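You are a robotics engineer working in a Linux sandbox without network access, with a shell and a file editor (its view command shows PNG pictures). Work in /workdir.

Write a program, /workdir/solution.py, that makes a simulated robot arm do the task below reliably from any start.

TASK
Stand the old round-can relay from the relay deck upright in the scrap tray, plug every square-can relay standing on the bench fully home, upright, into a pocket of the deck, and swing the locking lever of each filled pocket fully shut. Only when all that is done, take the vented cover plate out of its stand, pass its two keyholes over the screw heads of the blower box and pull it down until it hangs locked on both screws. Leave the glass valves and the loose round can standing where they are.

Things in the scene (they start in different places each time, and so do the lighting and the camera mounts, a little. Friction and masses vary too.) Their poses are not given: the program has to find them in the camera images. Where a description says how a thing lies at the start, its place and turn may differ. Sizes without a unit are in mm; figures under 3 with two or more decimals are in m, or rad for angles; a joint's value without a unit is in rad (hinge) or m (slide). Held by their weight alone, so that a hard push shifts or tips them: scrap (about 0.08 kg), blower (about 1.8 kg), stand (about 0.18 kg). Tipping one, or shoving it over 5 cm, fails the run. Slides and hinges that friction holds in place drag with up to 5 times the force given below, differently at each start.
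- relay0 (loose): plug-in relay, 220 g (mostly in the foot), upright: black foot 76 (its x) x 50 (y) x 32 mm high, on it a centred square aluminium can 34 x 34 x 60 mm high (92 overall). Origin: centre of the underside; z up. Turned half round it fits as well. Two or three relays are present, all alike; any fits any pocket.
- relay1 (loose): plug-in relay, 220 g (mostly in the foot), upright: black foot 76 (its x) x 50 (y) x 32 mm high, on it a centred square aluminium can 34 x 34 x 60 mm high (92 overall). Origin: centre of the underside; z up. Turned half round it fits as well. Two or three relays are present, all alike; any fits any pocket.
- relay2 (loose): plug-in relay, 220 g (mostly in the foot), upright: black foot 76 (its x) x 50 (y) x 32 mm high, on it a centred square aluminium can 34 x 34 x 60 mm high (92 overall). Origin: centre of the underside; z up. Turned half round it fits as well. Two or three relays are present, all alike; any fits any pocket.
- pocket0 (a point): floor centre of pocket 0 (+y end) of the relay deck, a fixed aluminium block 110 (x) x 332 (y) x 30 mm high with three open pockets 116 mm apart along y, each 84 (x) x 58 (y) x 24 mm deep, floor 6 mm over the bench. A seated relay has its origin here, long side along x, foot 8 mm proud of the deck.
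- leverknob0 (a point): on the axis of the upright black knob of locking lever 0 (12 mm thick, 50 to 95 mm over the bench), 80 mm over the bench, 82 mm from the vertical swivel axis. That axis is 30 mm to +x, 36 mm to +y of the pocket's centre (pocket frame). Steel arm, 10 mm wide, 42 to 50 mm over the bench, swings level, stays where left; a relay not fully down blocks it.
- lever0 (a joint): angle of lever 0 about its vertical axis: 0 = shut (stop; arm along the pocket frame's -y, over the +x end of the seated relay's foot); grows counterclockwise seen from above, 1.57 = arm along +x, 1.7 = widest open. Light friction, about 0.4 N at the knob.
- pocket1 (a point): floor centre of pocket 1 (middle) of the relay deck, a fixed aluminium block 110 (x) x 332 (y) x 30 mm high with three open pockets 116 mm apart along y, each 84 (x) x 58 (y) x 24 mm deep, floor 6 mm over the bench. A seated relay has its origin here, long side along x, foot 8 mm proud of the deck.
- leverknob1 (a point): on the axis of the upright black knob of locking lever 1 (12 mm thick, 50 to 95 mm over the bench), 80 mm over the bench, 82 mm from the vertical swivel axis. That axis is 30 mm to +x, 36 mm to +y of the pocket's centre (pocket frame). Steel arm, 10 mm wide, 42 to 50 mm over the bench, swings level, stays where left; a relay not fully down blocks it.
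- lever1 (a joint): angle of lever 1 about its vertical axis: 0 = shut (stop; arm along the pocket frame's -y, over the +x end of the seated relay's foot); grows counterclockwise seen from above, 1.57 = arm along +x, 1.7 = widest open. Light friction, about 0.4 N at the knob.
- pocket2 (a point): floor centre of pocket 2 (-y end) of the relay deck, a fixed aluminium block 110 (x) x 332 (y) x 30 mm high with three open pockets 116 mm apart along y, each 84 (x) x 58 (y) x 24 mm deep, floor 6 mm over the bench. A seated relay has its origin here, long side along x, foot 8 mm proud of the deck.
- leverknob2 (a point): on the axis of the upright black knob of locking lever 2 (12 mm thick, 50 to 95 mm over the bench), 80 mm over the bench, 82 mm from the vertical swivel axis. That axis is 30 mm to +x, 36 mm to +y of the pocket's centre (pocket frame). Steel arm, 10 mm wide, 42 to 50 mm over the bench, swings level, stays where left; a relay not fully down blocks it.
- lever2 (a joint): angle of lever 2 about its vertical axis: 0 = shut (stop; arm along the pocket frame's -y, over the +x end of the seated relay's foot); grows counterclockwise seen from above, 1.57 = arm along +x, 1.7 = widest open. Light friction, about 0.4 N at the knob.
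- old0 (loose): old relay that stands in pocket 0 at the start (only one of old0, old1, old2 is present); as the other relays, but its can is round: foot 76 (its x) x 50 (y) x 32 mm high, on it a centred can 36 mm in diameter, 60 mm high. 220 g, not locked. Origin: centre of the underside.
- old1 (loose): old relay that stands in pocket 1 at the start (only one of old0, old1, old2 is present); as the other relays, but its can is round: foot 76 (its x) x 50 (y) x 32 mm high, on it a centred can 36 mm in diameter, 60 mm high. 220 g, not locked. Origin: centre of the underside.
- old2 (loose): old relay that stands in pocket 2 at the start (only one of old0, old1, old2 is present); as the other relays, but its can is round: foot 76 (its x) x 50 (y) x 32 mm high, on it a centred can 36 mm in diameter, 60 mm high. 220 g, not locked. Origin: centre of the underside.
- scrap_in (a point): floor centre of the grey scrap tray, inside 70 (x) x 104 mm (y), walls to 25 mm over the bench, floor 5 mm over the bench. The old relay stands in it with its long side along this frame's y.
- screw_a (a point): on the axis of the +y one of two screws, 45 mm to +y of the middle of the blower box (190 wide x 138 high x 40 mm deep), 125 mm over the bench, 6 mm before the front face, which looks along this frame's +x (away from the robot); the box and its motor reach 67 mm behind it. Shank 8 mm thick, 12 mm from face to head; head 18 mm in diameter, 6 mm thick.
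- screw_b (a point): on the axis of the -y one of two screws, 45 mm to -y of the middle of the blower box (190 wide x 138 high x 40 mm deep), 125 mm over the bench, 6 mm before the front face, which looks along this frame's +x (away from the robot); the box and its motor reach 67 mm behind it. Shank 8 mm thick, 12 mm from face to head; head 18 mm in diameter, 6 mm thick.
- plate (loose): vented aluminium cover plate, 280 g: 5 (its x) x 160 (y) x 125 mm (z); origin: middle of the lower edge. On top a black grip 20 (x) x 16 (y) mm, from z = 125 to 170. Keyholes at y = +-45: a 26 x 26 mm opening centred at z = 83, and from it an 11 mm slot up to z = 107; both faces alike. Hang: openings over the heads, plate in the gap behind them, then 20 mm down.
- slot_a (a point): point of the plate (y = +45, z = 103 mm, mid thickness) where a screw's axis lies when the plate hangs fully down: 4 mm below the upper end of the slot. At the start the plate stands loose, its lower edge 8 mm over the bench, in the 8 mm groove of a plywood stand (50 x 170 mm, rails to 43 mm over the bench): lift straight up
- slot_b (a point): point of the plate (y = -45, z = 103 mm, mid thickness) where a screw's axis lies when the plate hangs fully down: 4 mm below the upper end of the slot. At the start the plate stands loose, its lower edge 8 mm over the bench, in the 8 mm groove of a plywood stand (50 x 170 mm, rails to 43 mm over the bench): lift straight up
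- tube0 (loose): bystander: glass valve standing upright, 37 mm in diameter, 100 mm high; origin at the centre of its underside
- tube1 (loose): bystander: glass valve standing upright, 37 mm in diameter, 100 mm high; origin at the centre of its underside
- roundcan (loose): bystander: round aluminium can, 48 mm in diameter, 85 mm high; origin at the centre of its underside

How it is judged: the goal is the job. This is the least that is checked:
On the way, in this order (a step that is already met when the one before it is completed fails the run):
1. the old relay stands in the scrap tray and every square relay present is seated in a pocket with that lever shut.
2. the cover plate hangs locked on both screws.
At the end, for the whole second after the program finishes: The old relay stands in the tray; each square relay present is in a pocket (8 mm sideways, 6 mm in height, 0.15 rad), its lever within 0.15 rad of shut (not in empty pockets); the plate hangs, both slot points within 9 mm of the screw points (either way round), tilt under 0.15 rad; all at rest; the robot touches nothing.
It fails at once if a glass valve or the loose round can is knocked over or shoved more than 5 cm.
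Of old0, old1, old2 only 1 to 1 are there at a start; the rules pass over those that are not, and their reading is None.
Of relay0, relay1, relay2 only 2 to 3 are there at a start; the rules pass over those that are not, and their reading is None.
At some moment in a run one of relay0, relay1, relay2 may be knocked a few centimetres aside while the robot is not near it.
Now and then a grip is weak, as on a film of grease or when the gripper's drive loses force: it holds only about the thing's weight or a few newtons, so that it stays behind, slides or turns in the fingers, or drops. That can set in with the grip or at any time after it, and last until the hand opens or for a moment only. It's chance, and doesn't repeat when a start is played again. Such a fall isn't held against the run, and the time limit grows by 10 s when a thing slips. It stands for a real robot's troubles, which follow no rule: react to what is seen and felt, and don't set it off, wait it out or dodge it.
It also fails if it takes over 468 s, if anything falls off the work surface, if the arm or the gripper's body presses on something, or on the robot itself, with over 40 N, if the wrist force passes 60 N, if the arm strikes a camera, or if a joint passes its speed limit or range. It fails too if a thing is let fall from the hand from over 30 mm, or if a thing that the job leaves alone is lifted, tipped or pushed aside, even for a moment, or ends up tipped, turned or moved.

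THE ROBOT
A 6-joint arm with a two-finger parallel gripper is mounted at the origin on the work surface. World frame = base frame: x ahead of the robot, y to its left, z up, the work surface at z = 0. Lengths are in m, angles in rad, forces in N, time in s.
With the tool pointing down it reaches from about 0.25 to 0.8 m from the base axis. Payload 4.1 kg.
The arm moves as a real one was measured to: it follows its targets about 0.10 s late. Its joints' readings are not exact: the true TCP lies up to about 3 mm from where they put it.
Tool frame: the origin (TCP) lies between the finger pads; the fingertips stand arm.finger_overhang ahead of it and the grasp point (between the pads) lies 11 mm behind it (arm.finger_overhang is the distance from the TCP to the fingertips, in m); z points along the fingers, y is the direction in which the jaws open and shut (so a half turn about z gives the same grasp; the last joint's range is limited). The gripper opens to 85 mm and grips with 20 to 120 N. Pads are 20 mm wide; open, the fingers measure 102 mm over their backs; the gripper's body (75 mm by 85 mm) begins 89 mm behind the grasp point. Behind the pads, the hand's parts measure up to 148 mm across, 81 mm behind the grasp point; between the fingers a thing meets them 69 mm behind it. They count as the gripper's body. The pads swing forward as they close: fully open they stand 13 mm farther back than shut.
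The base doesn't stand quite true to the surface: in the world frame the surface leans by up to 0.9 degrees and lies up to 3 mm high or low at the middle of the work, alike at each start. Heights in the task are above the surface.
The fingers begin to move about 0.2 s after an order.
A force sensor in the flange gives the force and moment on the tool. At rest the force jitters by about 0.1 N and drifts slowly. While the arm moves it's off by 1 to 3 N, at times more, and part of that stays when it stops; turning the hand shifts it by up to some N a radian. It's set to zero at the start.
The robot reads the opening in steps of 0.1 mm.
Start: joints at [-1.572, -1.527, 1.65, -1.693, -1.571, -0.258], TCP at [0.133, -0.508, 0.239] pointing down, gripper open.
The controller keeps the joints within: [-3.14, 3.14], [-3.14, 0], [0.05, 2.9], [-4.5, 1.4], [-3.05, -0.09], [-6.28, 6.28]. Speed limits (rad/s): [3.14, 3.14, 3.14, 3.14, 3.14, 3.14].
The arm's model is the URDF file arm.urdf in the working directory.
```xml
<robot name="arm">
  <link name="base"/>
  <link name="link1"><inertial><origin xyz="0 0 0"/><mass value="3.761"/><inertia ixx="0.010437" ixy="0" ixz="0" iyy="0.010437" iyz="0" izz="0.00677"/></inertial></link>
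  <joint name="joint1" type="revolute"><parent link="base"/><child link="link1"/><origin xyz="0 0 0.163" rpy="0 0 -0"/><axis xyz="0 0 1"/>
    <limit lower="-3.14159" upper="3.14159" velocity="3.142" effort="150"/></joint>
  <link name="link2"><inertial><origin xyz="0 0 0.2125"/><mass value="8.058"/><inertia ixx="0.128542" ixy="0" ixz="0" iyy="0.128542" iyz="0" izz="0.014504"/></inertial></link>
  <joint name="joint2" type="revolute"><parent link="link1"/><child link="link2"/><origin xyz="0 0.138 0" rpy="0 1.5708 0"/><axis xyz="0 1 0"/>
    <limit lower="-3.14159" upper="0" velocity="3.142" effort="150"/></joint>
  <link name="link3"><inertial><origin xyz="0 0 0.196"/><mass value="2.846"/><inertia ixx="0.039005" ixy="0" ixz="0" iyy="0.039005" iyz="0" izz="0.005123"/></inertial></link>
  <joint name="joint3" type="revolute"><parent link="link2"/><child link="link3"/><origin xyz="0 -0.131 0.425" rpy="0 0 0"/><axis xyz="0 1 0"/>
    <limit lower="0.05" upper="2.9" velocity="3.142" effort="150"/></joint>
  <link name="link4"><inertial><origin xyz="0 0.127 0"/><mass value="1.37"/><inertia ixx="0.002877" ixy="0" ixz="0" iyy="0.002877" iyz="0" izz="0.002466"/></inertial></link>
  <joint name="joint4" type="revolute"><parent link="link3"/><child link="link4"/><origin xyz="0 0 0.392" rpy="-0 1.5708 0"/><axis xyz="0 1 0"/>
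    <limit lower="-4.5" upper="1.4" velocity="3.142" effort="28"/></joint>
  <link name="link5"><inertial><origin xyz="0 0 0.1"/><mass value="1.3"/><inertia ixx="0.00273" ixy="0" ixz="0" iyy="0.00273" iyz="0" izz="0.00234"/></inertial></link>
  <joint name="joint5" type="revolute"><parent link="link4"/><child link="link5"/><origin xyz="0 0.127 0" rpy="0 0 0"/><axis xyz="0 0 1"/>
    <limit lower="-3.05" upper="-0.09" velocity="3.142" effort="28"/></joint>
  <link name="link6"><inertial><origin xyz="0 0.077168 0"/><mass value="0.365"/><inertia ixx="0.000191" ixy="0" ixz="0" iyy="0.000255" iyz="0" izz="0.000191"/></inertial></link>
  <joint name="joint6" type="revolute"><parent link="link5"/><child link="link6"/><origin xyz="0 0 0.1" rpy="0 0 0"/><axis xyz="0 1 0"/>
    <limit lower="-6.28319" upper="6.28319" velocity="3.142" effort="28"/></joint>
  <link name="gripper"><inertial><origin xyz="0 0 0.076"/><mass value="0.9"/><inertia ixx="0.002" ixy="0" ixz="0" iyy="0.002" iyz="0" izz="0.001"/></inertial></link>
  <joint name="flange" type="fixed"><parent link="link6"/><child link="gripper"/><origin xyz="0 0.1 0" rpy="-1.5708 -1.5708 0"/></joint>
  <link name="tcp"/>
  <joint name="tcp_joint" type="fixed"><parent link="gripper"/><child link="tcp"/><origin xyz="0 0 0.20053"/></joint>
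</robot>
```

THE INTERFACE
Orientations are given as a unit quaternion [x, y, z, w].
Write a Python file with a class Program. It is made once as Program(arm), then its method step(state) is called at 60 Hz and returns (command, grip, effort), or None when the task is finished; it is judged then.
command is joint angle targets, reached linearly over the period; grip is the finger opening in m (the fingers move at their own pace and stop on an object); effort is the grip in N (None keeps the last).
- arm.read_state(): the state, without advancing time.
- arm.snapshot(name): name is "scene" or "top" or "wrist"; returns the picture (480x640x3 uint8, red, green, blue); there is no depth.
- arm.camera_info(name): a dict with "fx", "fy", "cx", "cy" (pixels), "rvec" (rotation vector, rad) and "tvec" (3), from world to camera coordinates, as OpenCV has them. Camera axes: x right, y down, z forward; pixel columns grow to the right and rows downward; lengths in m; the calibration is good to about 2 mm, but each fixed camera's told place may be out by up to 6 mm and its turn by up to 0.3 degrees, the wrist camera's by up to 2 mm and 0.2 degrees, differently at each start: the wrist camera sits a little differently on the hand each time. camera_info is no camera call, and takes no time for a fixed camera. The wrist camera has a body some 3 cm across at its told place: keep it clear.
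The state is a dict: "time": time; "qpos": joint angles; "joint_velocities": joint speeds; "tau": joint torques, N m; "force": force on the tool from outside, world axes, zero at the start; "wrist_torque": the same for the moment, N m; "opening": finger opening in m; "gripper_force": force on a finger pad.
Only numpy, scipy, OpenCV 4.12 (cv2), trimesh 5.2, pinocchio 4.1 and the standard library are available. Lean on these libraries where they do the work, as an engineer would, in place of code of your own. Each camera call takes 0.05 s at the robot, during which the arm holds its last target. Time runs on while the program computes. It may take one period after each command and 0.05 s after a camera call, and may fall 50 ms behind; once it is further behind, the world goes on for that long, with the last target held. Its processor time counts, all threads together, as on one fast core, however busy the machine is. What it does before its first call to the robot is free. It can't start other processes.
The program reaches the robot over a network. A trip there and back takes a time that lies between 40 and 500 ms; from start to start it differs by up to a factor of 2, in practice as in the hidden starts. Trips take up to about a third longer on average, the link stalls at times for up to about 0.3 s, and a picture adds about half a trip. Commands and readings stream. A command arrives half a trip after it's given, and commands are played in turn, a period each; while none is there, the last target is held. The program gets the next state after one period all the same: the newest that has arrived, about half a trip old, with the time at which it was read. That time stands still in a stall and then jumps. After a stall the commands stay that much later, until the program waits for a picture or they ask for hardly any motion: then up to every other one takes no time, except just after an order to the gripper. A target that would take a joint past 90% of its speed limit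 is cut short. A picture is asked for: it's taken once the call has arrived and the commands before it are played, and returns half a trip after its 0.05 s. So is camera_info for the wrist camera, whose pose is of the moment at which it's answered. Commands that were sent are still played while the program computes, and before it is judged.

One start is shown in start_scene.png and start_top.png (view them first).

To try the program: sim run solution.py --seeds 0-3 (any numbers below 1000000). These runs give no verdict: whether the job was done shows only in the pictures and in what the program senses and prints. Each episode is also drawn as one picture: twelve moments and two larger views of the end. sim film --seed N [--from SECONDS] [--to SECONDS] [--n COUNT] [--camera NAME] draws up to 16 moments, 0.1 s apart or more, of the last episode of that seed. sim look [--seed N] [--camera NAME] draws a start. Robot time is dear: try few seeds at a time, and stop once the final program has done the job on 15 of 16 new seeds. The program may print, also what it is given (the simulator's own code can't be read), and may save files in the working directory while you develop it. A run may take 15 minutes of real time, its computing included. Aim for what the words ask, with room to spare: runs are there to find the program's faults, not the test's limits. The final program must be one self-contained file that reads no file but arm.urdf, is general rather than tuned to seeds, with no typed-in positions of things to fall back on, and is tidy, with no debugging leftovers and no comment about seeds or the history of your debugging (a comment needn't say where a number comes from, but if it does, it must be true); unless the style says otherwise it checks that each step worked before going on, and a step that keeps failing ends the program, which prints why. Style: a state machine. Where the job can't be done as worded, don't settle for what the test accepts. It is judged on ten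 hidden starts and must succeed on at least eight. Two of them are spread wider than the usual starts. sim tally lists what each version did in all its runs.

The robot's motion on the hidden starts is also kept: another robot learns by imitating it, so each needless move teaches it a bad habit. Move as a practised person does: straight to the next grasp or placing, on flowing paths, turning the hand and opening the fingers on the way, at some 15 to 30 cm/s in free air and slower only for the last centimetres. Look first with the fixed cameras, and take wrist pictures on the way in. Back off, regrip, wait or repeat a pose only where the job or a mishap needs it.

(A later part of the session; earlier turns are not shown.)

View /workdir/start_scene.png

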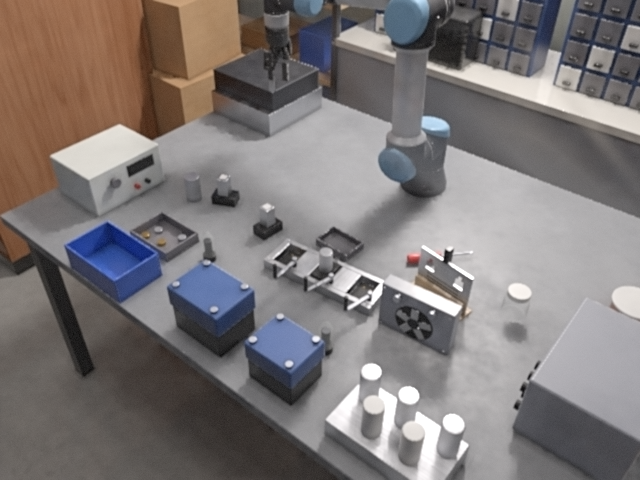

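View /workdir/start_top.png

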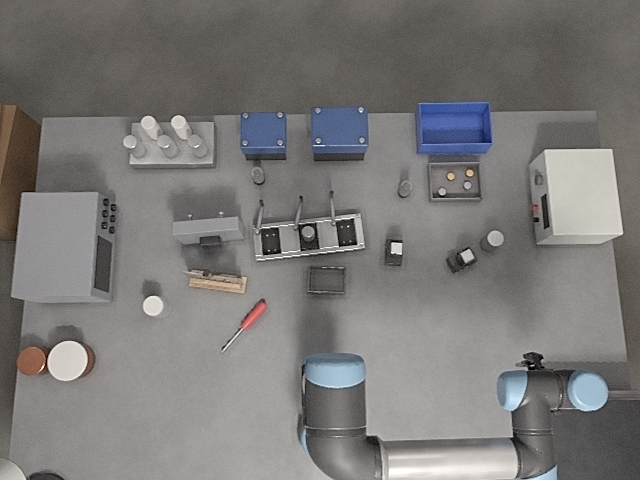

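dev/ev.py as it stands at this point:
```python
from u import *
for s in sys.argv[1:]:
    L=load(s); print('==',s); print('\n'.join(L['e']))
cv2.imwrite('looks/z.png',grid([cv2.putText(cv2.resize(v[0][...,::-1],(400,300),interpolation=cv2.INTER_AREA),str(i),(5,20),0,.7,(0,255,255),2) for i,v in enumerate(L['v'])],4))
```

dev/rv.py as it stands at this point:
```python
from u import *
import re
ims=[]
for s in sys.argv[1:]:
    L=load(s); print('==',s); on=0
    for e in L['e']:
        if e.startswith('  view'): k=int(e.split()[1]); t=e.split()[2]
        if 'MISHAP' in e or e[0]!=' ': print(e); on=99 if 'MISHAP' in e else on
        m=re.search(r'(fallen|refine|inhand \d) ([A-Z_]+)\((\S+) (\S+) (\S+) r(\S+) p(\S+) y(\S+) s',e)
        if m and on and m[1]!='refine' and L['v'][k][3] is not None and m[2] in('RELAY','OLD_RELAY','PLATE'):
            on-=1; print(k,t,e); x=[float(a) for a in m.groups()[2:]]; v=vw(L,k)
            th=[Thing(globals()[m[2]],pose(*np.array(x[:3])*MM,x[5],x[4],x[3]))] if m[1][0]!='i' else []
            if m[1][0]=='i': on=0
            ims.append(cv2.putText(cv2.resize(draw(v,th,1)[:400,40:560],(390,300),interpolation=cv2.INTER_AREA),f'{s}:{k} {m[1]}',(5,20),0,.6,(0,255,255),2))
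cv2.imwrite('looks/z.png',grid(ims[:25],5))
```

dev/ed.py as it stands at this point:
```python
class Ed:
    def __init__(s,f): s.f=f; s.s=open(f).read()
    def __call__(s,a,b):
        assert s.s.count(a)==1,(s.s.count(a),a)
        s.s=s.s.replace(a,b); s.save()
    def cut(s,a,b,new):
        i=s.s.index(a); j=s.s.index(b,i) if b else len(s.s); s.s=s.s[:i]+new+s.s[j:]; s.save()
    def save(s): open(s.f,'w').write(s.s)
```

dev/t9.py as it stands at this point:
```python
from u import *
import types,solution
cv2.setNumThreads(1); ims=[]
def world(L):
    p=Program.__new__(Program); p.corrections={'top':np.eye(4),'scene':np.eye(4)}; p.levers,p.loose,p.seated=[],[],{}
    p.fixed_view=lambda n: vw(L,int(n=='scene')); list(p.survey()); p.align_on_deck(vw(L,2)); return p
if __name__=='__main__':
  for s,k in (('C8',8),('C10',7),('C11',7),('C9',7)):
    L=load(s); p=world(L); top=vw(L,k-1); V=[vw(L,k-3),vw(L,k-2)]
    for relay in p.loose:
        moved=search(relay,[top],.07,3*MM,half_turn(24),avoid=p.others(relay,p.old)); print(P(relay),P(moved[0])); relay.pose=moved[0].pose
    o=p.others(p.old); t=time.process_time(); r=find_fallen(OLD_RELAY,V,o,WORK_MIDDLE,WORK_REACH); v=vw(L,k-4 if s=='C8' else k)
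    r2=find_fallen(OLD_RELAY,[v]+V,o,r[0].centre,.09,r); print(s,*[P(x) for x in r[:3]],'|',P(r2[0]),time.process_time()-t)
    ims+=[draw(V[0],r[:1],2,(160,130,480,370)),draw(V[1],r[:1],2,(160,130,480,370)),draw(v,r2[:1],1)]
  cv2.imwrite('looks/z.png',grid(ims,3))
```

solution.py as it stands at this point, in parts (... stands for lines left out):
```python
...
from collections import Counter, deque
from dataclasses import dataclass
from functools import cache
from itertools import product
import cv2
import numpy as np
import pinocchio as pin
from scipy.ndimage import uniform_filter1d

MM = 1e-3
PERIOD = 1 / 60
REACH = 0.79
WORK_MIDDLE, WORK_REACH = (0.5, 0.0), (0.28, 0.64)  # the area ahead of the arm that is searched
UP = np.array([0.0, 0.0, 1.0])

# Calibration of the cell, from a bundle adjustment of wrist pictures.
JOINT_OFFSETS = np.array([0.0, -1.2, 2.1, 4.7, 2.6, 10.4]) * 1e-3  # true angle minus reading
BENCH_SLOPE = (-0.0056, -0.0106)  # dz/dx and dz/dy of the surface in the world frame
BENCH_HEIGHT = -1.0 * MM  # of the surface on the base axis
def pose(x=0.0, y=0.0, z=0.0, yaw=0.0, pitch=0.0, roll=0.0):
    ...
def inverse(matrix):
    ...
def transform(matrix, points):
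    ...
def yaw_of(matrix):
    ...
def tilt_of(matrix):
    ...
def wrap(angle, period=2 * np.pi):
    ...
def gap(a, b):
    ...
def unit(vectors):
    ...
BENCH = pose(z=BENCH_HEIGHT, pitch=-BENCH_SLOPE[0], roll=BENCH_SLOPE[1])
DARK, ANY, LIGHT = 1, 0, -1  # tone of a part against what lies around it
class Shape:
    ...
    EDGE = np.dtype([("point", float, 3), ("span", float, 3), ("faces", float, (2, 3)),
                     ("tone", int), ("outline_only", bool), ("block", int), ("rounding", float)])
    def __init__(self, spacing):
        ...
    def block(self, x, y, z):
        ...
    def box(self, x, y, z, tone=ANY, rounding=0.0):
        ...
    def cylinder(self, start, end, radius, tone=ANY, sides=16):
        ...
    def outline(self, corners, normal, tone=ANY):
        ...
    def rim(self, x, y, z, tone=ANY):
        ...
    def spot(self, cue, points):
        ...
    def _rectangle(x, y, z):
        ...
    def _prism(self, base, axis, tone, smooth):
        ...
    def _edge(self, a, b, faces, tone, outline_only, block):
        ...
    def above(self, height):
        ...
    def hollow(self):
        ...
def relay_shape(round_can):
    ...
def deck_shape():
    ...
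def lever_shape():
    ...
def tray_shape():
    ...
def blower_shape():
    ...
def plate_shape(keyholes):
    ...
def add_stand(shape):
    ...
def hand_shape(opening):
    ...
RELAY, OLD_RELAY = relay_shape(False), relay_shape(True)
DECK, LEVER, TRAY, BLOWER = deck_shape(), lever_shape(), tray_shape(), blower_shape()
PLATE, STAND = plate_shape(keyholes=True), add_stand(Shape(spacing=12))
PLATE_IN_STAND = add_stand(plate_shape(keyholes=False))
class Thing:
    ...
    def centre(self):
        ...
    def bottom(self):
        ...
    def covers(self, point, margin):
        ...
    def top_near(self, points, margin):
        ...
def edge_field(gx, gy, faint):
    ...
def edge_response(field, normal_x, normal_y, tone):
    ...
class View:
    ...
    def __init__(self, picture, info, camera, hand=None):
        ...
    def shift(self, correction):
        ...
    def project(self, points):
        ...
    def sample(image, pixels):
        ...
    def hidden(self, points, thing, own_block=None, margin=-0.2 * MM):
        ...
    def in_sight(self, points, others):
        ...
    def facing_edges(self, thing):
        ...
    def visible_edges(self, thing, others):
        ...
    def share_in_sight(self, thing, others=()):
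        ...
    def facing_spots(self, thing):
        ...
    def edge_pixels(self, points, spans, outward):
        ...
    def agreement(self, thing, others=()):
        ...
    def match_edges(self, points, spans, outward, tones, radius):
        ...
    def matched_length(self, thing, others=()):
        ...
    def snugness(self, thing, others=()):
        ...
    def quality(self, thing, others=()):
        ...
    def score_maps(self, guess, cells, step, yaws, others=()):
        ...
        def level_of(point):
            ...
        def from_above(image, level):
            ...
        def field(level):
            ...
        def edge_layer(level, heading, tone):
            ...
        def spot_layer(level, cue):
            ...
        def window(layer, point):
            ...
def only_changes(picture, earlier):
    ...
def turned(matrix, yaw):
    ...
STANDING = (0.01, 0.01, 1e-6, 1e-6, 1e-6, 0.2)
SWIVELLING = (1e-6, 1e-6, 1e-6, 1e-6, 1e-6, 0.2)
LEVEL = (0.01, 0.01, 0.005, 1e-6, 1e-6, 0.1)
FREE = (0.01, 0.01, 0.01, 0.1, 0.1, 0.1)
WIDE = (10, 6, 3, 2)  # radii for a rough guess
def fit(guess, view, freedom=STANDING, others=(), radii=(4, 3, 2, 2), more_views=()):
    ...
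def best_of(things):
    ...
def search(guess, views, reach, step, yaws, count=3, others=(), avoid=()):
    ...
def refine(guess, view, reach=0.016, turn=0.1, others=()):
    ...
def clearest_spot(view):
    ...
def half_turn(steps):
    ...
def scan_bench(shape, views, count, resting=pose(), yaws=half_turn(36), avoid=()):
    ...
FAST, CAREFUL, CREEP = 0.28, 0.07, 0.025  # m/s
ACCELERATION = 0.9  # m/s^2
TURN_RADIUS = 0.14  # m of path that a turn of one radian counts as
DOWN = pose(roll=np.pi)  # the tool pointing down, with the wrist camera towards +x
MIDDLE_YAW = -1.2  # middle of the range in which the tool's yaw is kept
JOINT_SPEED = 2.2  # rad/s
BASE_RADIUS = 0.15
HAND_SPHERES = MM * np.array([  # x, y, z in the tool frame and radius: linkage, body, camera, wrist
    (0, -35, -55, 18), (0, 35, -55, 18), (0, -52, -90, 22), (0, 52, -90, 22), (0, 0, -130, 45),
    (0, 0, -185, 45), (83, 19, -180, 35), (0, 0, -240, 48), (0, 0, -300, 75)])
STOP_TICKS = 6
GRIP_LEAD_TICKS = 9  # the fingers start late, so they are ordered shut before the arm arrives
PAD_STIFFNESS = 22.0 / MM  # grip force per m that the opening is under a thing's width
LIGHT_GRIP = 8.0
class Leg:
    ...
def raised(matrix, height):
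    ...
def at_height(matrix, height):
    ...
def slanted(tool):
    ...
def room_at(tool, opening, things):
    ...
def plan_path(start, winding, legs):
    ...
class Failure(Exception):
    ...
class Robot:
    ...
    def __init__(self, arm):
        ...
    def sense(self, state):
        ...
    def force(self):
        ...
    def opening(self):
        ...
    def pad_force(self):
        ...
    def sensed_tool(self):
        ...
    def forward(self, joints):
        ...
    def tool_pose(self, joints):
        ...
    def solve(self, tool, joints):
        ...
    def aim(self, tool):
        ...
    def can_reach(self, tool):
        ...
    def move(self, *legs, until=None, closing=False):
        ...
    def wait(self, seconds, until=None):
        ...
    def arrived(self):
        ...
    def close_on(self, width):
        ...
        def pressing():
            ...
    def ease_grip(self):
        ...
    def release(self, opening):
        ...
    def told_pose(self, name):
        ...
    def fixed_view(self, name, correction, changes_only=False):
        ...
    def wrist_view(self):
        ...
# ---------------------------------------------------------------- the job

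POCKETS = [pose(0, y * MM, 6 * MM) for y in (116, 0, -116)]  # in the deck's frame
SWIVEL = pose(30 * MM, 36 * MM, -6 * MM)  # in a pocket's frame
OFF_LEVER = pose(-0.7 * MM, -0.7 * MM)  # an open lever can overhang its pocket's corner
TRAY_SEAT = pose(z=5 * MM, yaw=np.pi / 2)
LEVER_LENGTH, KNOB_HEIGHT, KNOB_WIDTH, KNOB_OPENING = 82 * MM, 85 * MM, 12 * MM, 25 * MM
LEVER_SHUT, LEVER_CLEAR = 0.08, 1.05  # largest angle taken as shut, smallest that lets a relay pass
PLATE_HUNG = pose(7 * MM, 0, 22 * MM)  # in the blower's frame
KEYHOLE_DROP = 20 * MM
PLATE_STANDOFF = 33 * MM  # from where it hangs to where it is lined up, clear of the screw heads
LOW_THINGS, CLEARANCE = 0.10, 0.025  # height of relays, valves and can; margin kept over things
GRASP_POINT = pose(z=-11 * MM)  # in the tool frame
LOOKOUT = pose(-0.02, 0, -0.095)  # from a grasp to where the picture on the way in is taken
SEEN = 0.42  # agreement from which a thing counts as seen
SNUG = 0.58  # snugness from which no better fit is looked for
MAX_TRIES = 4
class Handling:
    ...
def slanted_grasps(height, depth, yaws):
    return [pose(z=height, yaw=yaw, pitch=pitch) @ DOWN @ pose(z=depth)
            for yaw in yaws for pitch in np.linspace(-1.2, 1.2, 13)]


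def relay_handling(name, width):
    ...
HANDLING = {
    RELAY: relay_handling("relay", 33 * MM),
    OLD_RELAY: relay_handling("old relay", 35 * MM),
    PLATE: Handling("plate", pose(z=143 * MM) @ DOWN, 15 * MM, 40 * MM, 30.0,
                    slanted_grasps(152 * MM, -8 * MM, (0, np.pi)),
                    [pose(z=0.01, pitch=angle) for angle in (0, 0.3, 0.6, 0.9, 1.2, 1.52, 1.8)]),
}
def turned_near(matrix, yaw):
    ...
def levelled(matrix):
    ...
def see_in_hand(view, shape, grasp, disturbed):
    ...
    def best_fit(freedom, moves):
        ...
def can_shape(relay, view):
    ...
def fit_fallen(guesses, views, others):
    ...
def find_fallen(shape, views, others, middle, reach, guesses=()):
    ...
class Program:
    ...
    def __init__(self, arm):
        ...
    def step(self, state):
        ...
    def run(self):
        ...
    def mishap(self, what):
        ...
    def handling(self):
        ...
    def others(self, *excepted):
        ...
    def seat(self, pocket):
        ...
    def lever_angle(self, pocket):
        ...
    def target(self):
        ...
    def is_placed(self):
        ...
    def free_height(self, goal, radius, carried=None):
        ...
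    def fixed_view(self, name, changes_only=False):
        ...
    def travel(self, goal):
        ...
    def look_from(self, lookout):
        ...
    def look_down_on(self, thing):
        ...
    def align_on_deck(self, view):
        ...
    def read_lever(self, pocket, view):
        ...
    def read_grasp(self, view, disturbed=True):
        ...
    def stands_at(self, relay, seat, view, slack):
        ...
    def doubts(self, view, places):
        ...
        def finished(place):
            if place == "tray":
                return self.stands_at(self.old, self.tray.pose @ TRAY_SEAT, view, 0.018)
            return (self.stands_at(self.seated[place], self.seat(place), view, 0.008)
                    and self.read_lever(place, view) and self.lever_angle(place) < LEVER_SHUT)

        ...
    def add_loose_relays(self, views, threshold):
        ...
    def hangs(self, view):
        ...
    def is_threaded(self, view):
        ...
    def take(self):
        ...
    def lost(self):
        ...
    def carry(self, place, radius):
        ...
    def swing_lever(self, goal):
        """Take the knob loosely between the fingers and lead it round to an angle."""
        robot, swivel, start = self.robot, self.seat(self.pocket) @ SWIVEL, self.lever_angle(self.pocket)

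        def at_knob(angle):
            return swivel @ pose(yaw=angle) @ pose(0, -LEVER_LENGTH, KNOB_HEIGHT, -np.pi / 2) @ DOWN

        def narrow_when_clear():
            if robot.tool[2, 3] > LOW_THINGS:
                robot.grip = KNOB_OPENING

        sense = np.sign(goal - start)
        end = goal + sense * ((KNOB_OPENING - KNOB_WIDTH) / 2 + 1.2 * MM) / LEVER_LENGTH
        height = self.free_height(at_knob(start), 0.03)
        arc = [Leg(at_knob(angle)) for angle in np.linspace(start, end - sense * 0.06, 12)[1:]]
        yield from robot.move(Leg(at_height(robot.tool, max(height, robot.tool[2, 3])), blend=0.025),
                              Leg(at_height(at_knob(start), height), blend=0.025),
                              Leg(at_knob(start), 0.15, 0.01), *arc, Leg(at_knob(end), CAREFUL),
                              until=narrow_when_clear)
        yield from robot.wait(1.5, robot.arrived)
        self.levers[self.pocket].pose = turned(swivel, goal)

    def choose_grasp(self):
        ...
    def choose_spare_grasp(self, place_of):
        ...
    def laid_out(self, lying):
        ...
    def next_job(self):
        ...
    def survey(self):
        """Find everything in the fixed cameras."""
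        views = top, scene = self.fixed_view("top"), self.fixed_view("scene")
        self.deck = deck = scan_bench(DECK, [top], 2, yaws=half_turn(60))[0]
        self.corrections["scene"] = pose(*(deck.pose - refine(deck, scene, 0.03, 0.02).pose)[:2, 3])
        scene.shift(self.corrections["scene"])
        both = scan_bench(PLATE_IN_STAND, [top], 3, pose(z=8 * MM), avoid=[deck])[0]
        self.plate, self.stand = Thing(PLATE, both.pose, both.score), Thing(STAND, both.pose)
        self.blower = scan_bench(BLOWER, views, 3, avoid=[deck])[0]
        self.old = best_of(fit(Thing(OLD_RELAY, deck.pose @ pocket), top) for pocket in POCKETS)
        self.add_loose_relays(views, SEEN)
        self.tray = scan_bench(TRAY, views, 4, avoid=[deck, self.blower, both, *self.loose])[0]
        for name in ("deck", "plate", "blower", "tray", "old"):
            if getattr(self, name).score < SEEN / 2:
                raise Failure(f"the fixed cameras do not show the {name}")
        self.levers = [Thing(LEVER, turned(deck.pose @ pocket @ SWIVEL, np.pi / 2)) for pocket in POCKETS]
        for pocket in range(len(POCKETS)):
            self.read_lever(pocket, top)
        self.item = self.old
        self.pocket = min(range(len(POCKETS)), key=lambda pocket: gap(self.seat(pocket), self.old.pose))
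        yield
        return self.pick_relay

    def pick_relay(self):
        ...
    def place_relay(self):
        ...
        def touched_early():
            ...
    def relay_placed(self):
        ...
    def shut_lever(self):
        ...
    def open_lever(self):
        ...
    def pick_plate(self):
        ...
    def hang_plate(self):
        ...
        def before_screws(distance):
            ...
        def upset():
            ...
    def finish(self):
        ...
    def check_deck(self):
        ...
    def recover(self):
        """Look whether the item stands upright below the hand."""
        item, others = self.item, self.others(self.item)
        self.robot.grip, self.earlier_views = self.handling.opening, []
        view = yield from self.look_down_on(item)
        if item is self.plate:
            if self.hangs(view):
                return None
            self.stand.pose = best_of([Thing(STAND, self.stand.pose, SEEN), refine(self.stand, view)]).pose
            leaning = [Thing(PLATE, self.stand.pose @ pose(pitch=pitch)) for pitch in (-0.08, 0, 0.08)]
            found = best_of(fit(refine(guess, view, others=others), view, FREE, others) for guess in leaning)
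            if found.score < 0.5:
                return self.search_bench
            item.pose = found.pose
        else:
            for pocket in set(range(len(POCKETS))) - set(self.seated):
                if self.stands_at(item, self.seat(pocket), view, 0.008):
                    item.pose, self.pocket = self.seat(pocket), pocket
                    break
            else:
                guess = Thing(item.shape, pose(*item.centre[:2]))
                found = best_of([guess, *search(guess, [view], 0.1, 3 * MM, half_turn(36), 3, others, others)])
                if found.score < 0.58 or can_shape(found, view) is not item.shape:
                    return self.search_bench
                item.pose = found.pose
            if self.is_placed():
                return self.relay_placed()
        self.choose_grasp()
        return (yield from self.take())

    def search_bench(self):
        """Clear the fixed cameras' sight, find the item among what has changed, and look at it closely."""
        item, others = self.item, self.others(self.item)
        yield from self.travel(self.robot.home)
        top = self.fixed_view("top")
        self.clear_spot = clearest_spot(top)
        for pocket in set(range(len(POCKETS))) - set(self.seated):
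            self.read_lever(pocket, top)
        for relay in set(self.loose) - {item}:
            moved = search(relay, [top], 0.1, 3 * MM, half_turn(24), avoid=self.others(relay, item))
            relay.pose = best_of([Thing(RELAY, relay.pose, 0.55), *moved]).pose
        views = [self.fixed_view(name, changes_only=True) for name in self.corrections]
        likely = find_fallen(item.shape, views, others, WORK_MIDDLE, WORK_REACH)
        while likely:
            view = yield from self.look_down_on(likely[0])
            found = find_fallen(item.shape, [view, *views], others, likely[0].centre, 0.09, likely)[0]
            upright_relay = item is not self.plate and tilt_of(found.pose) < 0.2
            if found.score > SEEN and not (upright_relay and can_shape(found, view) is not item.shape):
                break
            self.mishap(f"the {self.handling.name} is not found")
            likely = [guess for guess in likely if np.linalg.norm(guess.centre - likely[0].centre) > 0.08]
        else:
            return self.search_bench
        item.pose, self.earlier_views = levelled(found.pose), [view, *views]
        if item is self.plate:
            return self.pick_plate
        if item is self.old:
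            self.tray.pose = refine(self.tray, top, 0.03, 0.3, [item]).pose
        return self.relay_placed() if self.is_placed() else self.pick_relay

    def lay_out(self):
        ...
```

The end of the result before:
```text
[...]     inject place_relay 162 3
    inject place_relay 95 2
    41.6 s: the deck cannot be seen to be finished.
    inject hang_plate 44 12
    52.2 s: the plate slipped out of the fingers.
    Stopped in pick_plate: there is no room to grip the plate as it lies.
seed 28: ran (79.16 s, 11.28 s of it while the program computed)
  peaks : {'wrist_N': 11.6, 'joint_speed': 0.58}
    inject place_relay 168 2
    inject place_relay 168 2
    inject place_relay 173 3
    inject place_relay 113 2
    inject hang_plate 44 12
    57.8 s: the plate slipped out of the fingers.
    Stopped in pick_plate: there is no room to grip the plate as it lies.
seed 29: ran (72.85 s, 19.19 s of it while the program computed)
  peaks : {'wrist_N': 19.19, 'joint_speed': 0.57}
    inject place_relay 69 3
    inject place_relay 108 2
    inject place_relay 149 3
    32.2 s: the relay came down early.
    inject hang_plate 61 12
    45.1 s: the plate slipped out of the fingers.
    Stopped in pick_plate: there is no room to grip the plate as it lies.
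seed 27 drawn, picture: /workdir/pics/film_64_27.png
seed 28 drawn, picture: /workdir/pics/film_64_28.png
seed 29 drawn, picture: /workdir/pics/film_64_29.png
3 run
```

```bash
cd /workdir; for s in 24 25 26; do python3 dev/ev.py $s | grep "inhand\|MISH\|DECK"| sed 's/ r-\?0.000 p-\?0.000//'; done; python3 dev/ev.py 27 | sed -n '/pick_plate/,/hang_plate/p'| sed 's/ r-\?0.000 p-\?0.000//'; python3 dev/rv.py 27 28 29 | grep fallen
```

View /workdir/looks/z.png

```text
   refine DECK(561.2 -17.2 0.0 y-0.081 s0.46) moved 12.5 snug 0.62
   refine DECK(563.7 -17.6 -0.0 y-0.085 s0.89) moved 14.5 snug 0.80
   inhand 0 OLD_RELAY(2.9 1.1 -4.3 y0.019 s0.63)
  MISHAP the old relay came down early
   inhand 1 OLD_RELAY(-0.1 2.1 -4.7 y-0.018 s0.68)
   inhand 0 RELAY(0.5 1.0 -2.4 y0.004 s0.66)
   refine DECK(561.7 -18.3 -0.0 y-0.090 s0.78) moved 2.2 snug 0.68
   inhand 1 RELAY(0.1 0.8 -13.7 y0.003 s0.61)
   refine DECK(561.1 -18.3 -0.0 y-0.088 s0.89) moved 0.6 snug 0.83
   inhand 0 PLATE(0.0 -0.3 -0.7 y0.000 s0.75)
   inhand 1 PLATE(44.1 0.0 -3.6 r0.003 p-0.266 y-0.005 s0.66)
  MISHAP the plate did not go onto the screws
   inhand 0 PLATE(-0.1 0.0 0.3 y0.001 s0.82)
   inhand 1 PLATE(0.2 0.0 0.3 y-0.002 s0.79)
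   refine DECK(542.7 -144.7 -0.0 y-0.103 s0.50) moved 5.7 snug 0.56
   refine DECK(547.2 -144.7 -0.0 y-0.100 s0.89) moved 10.1 snug 0.78
   inhand 1 OLD_RELAY(2.5 0.9 -10.9 y0.005 s0.72)
   inhand 0 RELAY(2.4 0.3 -1.4 y0.002 s0.55)
   refine DECK(545.3 -144.7 -0.0 y-0.102 s0.90) moved 1.9 snug 0.89
   inhand 1 RELAY(0.5 0.9 -11.6 y0.010 s0.52)
   refine DECK(545.2 -145.1 -0.0 y-0.100 s0.95) moved 0.4 snug 0.87
  MISHAP the lever's stop was not felt
   inhand 0 RELAY(0.5 0.0 -1.8 y-0.007 s0.53)
   refine DECK(544.7 -144.8 -0.0 y-0.100 s0.95) moved 0.5 snug 0.87
  MISHAP the relay came down early
   inhand 1 RELAY(-3.0 -1.7 16.1 r0.042 p0.019 y0.003 s0.59)
   inhand 1 RELAY(3.7 4.3 -16.7 r0.044 p-0.040 y-0.003 s0.51)
   refine DECK(544.3 -144.6 -0.0 y-0.098 s0.94) moved 0.5 snug 0.86
   inhand 0 PLATE(0.0 -0.3 -0.0 y-0.000 s0.71)
   inhand 1 PLATE(0.4 0.0 -7.0 y-0.001 s0.66)
  MISHAP the plate did not go onto the screws
   inhand 0 PLATE(-0.5 -0.0 -0.9 y0.002 s0.72)
   inhand 1 PLATE(0.2 -0.1 0.3 y0.000 s0.64)
   refine DECK(565.4 -127.1 -0.0 y-0.060 s0.49) moved 16.6 snug 0.53
   refine DECK(561.4 -132.9 0.0 y-0.064 s0.91) moved 10.9 snug 0.82
   inhand 0 OLD_RELAY(1.3 0.6 -0.2 y-0.003 s0.59)
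   inhand 1 RELAY(-0.2 0.1 -9.0 y-0.003 s0.57)
   refine DECK(560.5 -133.8 0.0 y-0.063 s0.84) moved 1.3 snug 0.71
   inhand 1 RELAY(-0.0 0.5 -22.2 y-0.004 s0.55)
   refine DECK(560.3 -134.0 0.0 y-0.063 s0.94) moved 0.3 snug 0.82
  MISHAP the relay slipped out of the fingers
   inhand 0 RELAY(0.1 0.9 -2.7 y0.001 s0.52)
   refine DECK(560.0 -133.6 0.0 y-0.063 s0.93) moved 0.4 snug 0.82
   inhand 0 PLATE(0.7 -0.3 0.5 y-0.003 s0.70)
   inhand 1 PLATE(2.5 -0.4 2.3 y-0.001 s0.62)
37.86 pick_plate
  view 8 t=41.58 lag 0.01
   refine ?(570.8 -43.8 6.0 y-0.041 s0.00) moved 0.0 snug 0.00
   refine ?(566.0 -159.7 6.0 y-0.041 s0.00) moved 0.0 snug 0.00
   refine ?(433.8 81.2 5.0 y1.633 s0.79) moved 2.9 snug 0.87
  view 9 t=41.58 fixed
   refine ?(573.1 -42.6 6.0 y-0.024 s0.71) moved 2.6 snug 0.47
   lever 1 0.000 False
   refine ?(566.8 -158.6 6.0 y0.015 s0.64) moved 1.3 snug 0.45
   lever 2 0.006 True
  view 10 t=41.58 fixed
   refine ?(569.8 -43.9 6.0 y-0.062 s0.66) moved 0.9 snug 0.66
   lever 1 0.175 True
  MISHAP the deck cannot be seen to be finished
40.91 check_deck
  view 11 t=45.72 lag 0.01
   refine ?(571.2 -45.3 6.0 y-0.052 s0.89) moved 1.6 snug 0.89
   lever 1 0.014 True
   refine ?(566.5 -160.9 6.0 y0.001 s0.77) moved 1.3 snug 0.74
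   lever 2 0.019 True
   refine ?(433.9 78.7 5.0 y1.628 s0.70) moved 3.4 snug 0.54
45.06 pick_plate
  view 12 t=48.73 lag 0.01
   refine BLOWER(538.3 349.8 -0.0 y0.617 s0.83) moved 1.8 snug 0.70
   refine PLATE_IN_STAND(352.1 345.5 8.0 y0.446 s0.67) moved 2.1 snug 0.82
50.48 hang_plate
17 t=67.65    fallen PLATE(331.3 369.7 4.2 r-0.280 p1.519 y0.135 s0.65)
16 t=73.00    fallen PLATE(434.7 187.0 4.1 r-0.000 p1.514 y0.291 s0.64)
15 t=66.61    fallen PLATE(458.4 261.0 29.9 r-1.580 p1.242 y1.660 s0.61)
```

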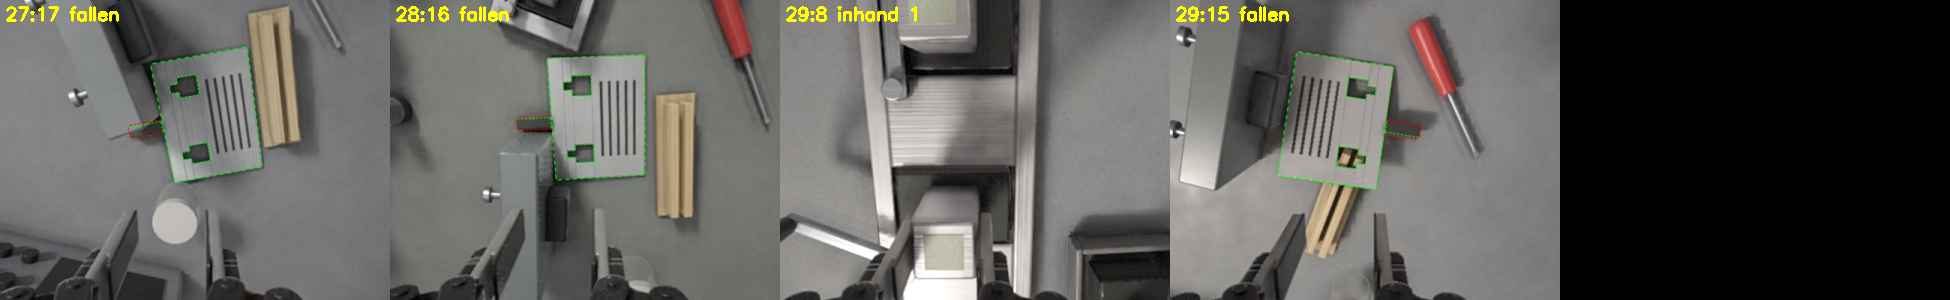

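```bash
cd /workdir; python3 - <<'E'
import sys; sys.path.insert(0,'dev')
from ed import Ed
R=Ed('solution.py')
R("""            return (self.stands_at(self.seated[place], self.seat(place), view, 0.008)
                    and self.read_lever(place, view) and self.lever_angle(place) < LEVER_SHUT)""","""            if not self.stands_at(self.seated[place], self.seat(place), view, 0.008):
                return False
            self.read_lever(place, view)
            return self.lever_angle(place) < LEVER_SHUT""")
R("= 0.08, 1.05","= 0.1, 1.05");R("/ 2 + 1.2 * MM)","/ 2 + 1.7 * MM)")
R("REACH = 0.79\nWORK","REACH = 0.83\nWORK")
R("        self.tray = scan_bench(TRAY, views, 4, avoid=[deck, self.blower, both, *self.loose])[0]","""        trays = scan_bench(TRAY, views, 8, avoid=[deck, self.blower, both, *self.loose])
        self.tray = best_of(tray for tray in trays if gap(tray.pose, pose()) < 0.9 * REACH)""")
R("""        if item is self.plate:
            return self.pick_plate
""","""        if item is self.plate:
            self.stand.pose = refine(self.stand, view, 0.05, 0.5, [item]).pose
            return self.pick_plate
""")
R("np.linspace(-1.2, 1.2, 13)","np.linspace(-1.8, 1.8, 19)")
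E
cat > dev/t10.py <<'E'
from t9 import *
class A:
    def read_state(s): return dict(qpos=np.array([-1.572,-1.527,1.65,-1.693,-1.571,-.258]),time=0)
    def camera_info(s,n): return dict(rvec=np.zeros(3),tvec=np.zeros(3))
for s,sh,x,k in ((29,PLATE,(458.4,261,29.9,1.66,1.242,-1.58),15),(28,PLATE,(434.7,187,4.1,.291,1.514,0),16),('D13',RELAY,(428.2,-94.8,44.9,.082,1.264,-3.124),10)):
    L=load(s); p=world(L); p.robot=Robot(A()); T=pose(*np.array(x[:3])*MM,*x[3:]); p.pocket=2
    p.item=p.plate if sh is PLATE else min(p.loose,key=lambda r:gap(r.pose,T)); p.item.pose=T; p.clear_spot=clearest_spot(vw(L,k-3)); p.old.pose=p.tray.pose@TRAY_SEAT
    if sh is PLATE: p.stand.pose=refine(p.stand,vw(L,k),.05,.5,[p.item]).pose
    t=time.time()
    try: p.choose_grasp(); print(s,p.clear_spot,p.stopover is not None,(p.item.pose@p.grasp)[:3,2],time.time()-t); p.item.pose=raised(p.stopover,-.004); p.choose_grasp(); print('  then',p.stopover is not None,(p.item.pose@p.grasp)[:3,2],(p.target()@p.grasp)[:3,2])
    except Exception as e: print(s,p.clear_spot,repr(e))
for s in range(0,30):
    L=load(s); p=world(L) ; v=vw(L,0); r=scan_bench(RELAY,[v],7,yaws=half_turn(24),avoid=[p.deck,p.blower]); print(s,len(p.loose),np.array([x.score for x in r[:5]]),np.array([x.score for x in (p.tray,p.blower,p.plate,p.old,*p.loose)]))
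E
OMP_NUM_THREADS=1 python3 dev/t10.py
```

```text
29 [ 0.26 -0.33] True [-0.25  0.29 -0.92] 0.0420529842376709
  then False [-0.26 -0.55 -0.79] [ 0.84 -0.01 -0.54]
28 [ 0.26 -0.33] Failure('there is no room to grip the plate as it lies')
D13 [0.19 0.33] True [ 0.08  0.01 -1.  ] 0.04177713394165039
  then True [ 0.07 -0.03 -1.  ] [ 0.97 -0.06  0.23]
0 2 [0.82 0.77 0.21 0.19 0.18] [0.57 0.6  0.52 0.84 0.69 0.67]
1 3 [0.77 0.72 0.7  0.28 0.2 ] [0.43 0.51 0.63 0.86 0.72 0.7  0.7 ]
2 2 [0.8  0.65 0.33 0.27 0.26] [0.55 0.39 0.52 0.84 0.68 0.66]
3 2 [0.77 0.73 0.35 0.29 0.24] [0.53 0.58 0.69 0.83 0.7  0.69]
4 3 [0.75 0.73 0.69 0.33 0.3 ] [0.65 0.52 0.59 0.89 0.66 0.66 0.61]
5 2 [0.81 0.68 0.32 0.24 0.22] [0.49 0.57 0.66 0.86 0.72 0.68]
6 3 [0.69 0.68 0.58 0.32 0.29] [0.47 0.61 0.54 0.81 0.68 0.67 0.54]
7 3 [0.75 0.75 0.71 0.29 0.27] [0.57 0.57 0.68 0.86 0.71 0.69 0.65]
8 2 [0.8  0.8  0.28 0.28 0.27] [0.51 0.57 0.71 0.82 0.67 0.59]
9 3 [0.77 0.73 0.7  0.22 0.18] [0.52 0.6  0.41 0.85 0.73 0.68 0.65]
10 3 [0.76 0.67 0.64 0.21 0.21] [0.52 0.6  0.48 0.84 0.68 0.66 0.63]
11 2 [0.81 0.78 0.35 0.29 0.22] [0.55 0.64 0.53 0.76 0.69 0.6 ]
12 3 [0.76 0.66 0.55 0.33 0.33] [0.51 0.56 0.42 0.85 0.68 0.56 0.52]
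13 3 [0.75 0.65 0.6  0.2  0.19] [0.52 0.42 0.34 0.85 0.71 0.64 0.64]
14 3 [0.78 0.75 0.69 0.31 0.3 ] [0.48 0.53 0.34 0.88 0.68 0.65 0.65]
15 3 [0.76 0.54 0.5  0.35 0.34] [0.5  0.53 0.4  0.73 0.72 0.6  0.55]
16 2 [0.82 0.77 0.36 0.33 0.24] [0.5  0.52 0.58 0.84 0.75 0.69]
17 3 [0.77 0.74 0.68 0.1  0.07] [0.56 0.54 0.4  0.84 0.73 0.7  0.66]
18 2 [0.76 0.68 0.3  0.3  0.26] [0.43 0.59 0.53 0.83 0.67 0.66]
19 2 [0.63 0.51 0.34 0.34 0.31] [0.54 0.57 0.67 0.82 0.6  0.53]
20 2 [0.73 0.65 0.25 0.24 0.24] [0.48 0.55 0.6  0.83 0.62 0.62]
21 2 [0.73 0.7  0.3  0.28 0.26] [0.57 0.59 0.56 0.77 0.69 0.68]
22 2 [0.77 0.69 0.37 0.36 0.3 ] [0.53 0.62 0.62 0.85 0.69 0.64]
23 2 [0.76 0.6  0.27 0.22 0.11] [0.48 0.57 0.61 0.83 0.7  0.6 ]
24 2 [0.81 0.75 0.29 0.26 0.24] [0.54 0.47 0.36 0.84 0.74 0.68]
25 3 [0.72 0.66 0.6  0.29 0.23] [0.56 0.55 0.38 0.82 0.69 0.66 0.6 ]
26 3 [0.84 0.75 0.55 0.27 0.21] [0.55 0.52 0.48 0.88 0.74 0.58 0.57]
27 2 [0.73 0.66 0.35 0.34 0.31] [0.44 0.57 0.62 0.81 0.7  0.65]
28 3 [0.71 0.7  0.56 0.34 0.33] [0.44 0.57 0.61 0.85 0.65 0.62 0.53]
29 2 [0.77 0.7  0.38 0.31 0.3 ] [0.46 0.6  0.64 0.83 0.71 0.69]
```

```bash
cd /workdir; sed -i '/^for s in range/,$d' dev/t10.py; cat >> dev/t10.py <<'E'
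for g in p.handling.spare_grasps:
    a,b=p.item.pose@g,p.target()@g
    if max(a[2,2],b[2,2])<-.45: print(a[:3,2],b[:3,2],np.array([room_at(t,.056,p.others(p.item))*1e3 for t in (a,a@LOOKOUT,b)]),p.robot.can_reach(a@LOOKOUT),p.robot.can_reach(b),p.robot.can_reach(p.target()@pose(yaw=np.pi)@g))
E
OMP_NUM_THREADS=1 python3 dev/t10.py
```

```text
29 [ 0.26 -0.33] True [-0.25  0.29 -0.92] 0.039888858795166016
  then False [-0.26 -0.55 -0.79] [ 0.84 -0.01 -0.54]
28 [ 0.26 -0.33] Failure('there is no room to grip the plate as it lies')
D13 [0.19 0.33] True [ 0.08  0.01 -1.  ] 0.04007411003112793
  then True [ 0.07 -0.03 -1.  ] [ 0.97 -0.06  0.23]
[ 0.67 -0.37 -0.64] [ 0.84 -0.05 -0.54] [11.48 87.57 30.88] False True True
[ 0.77 -0.43 -0.47] [ 0.72 -0.04 -0.7 ] [-0.59 62.01 32.37] False True True
[ 0.77 -0.43 -0.47] [ 0.72 -0.04 -0.7 ] [11.86 39.22 32.37] False True True
[ 0.67 -0.37 -0.64] [ 0.84 -0.05 -0.54] [11.48 56.81 30.88] False True True
```

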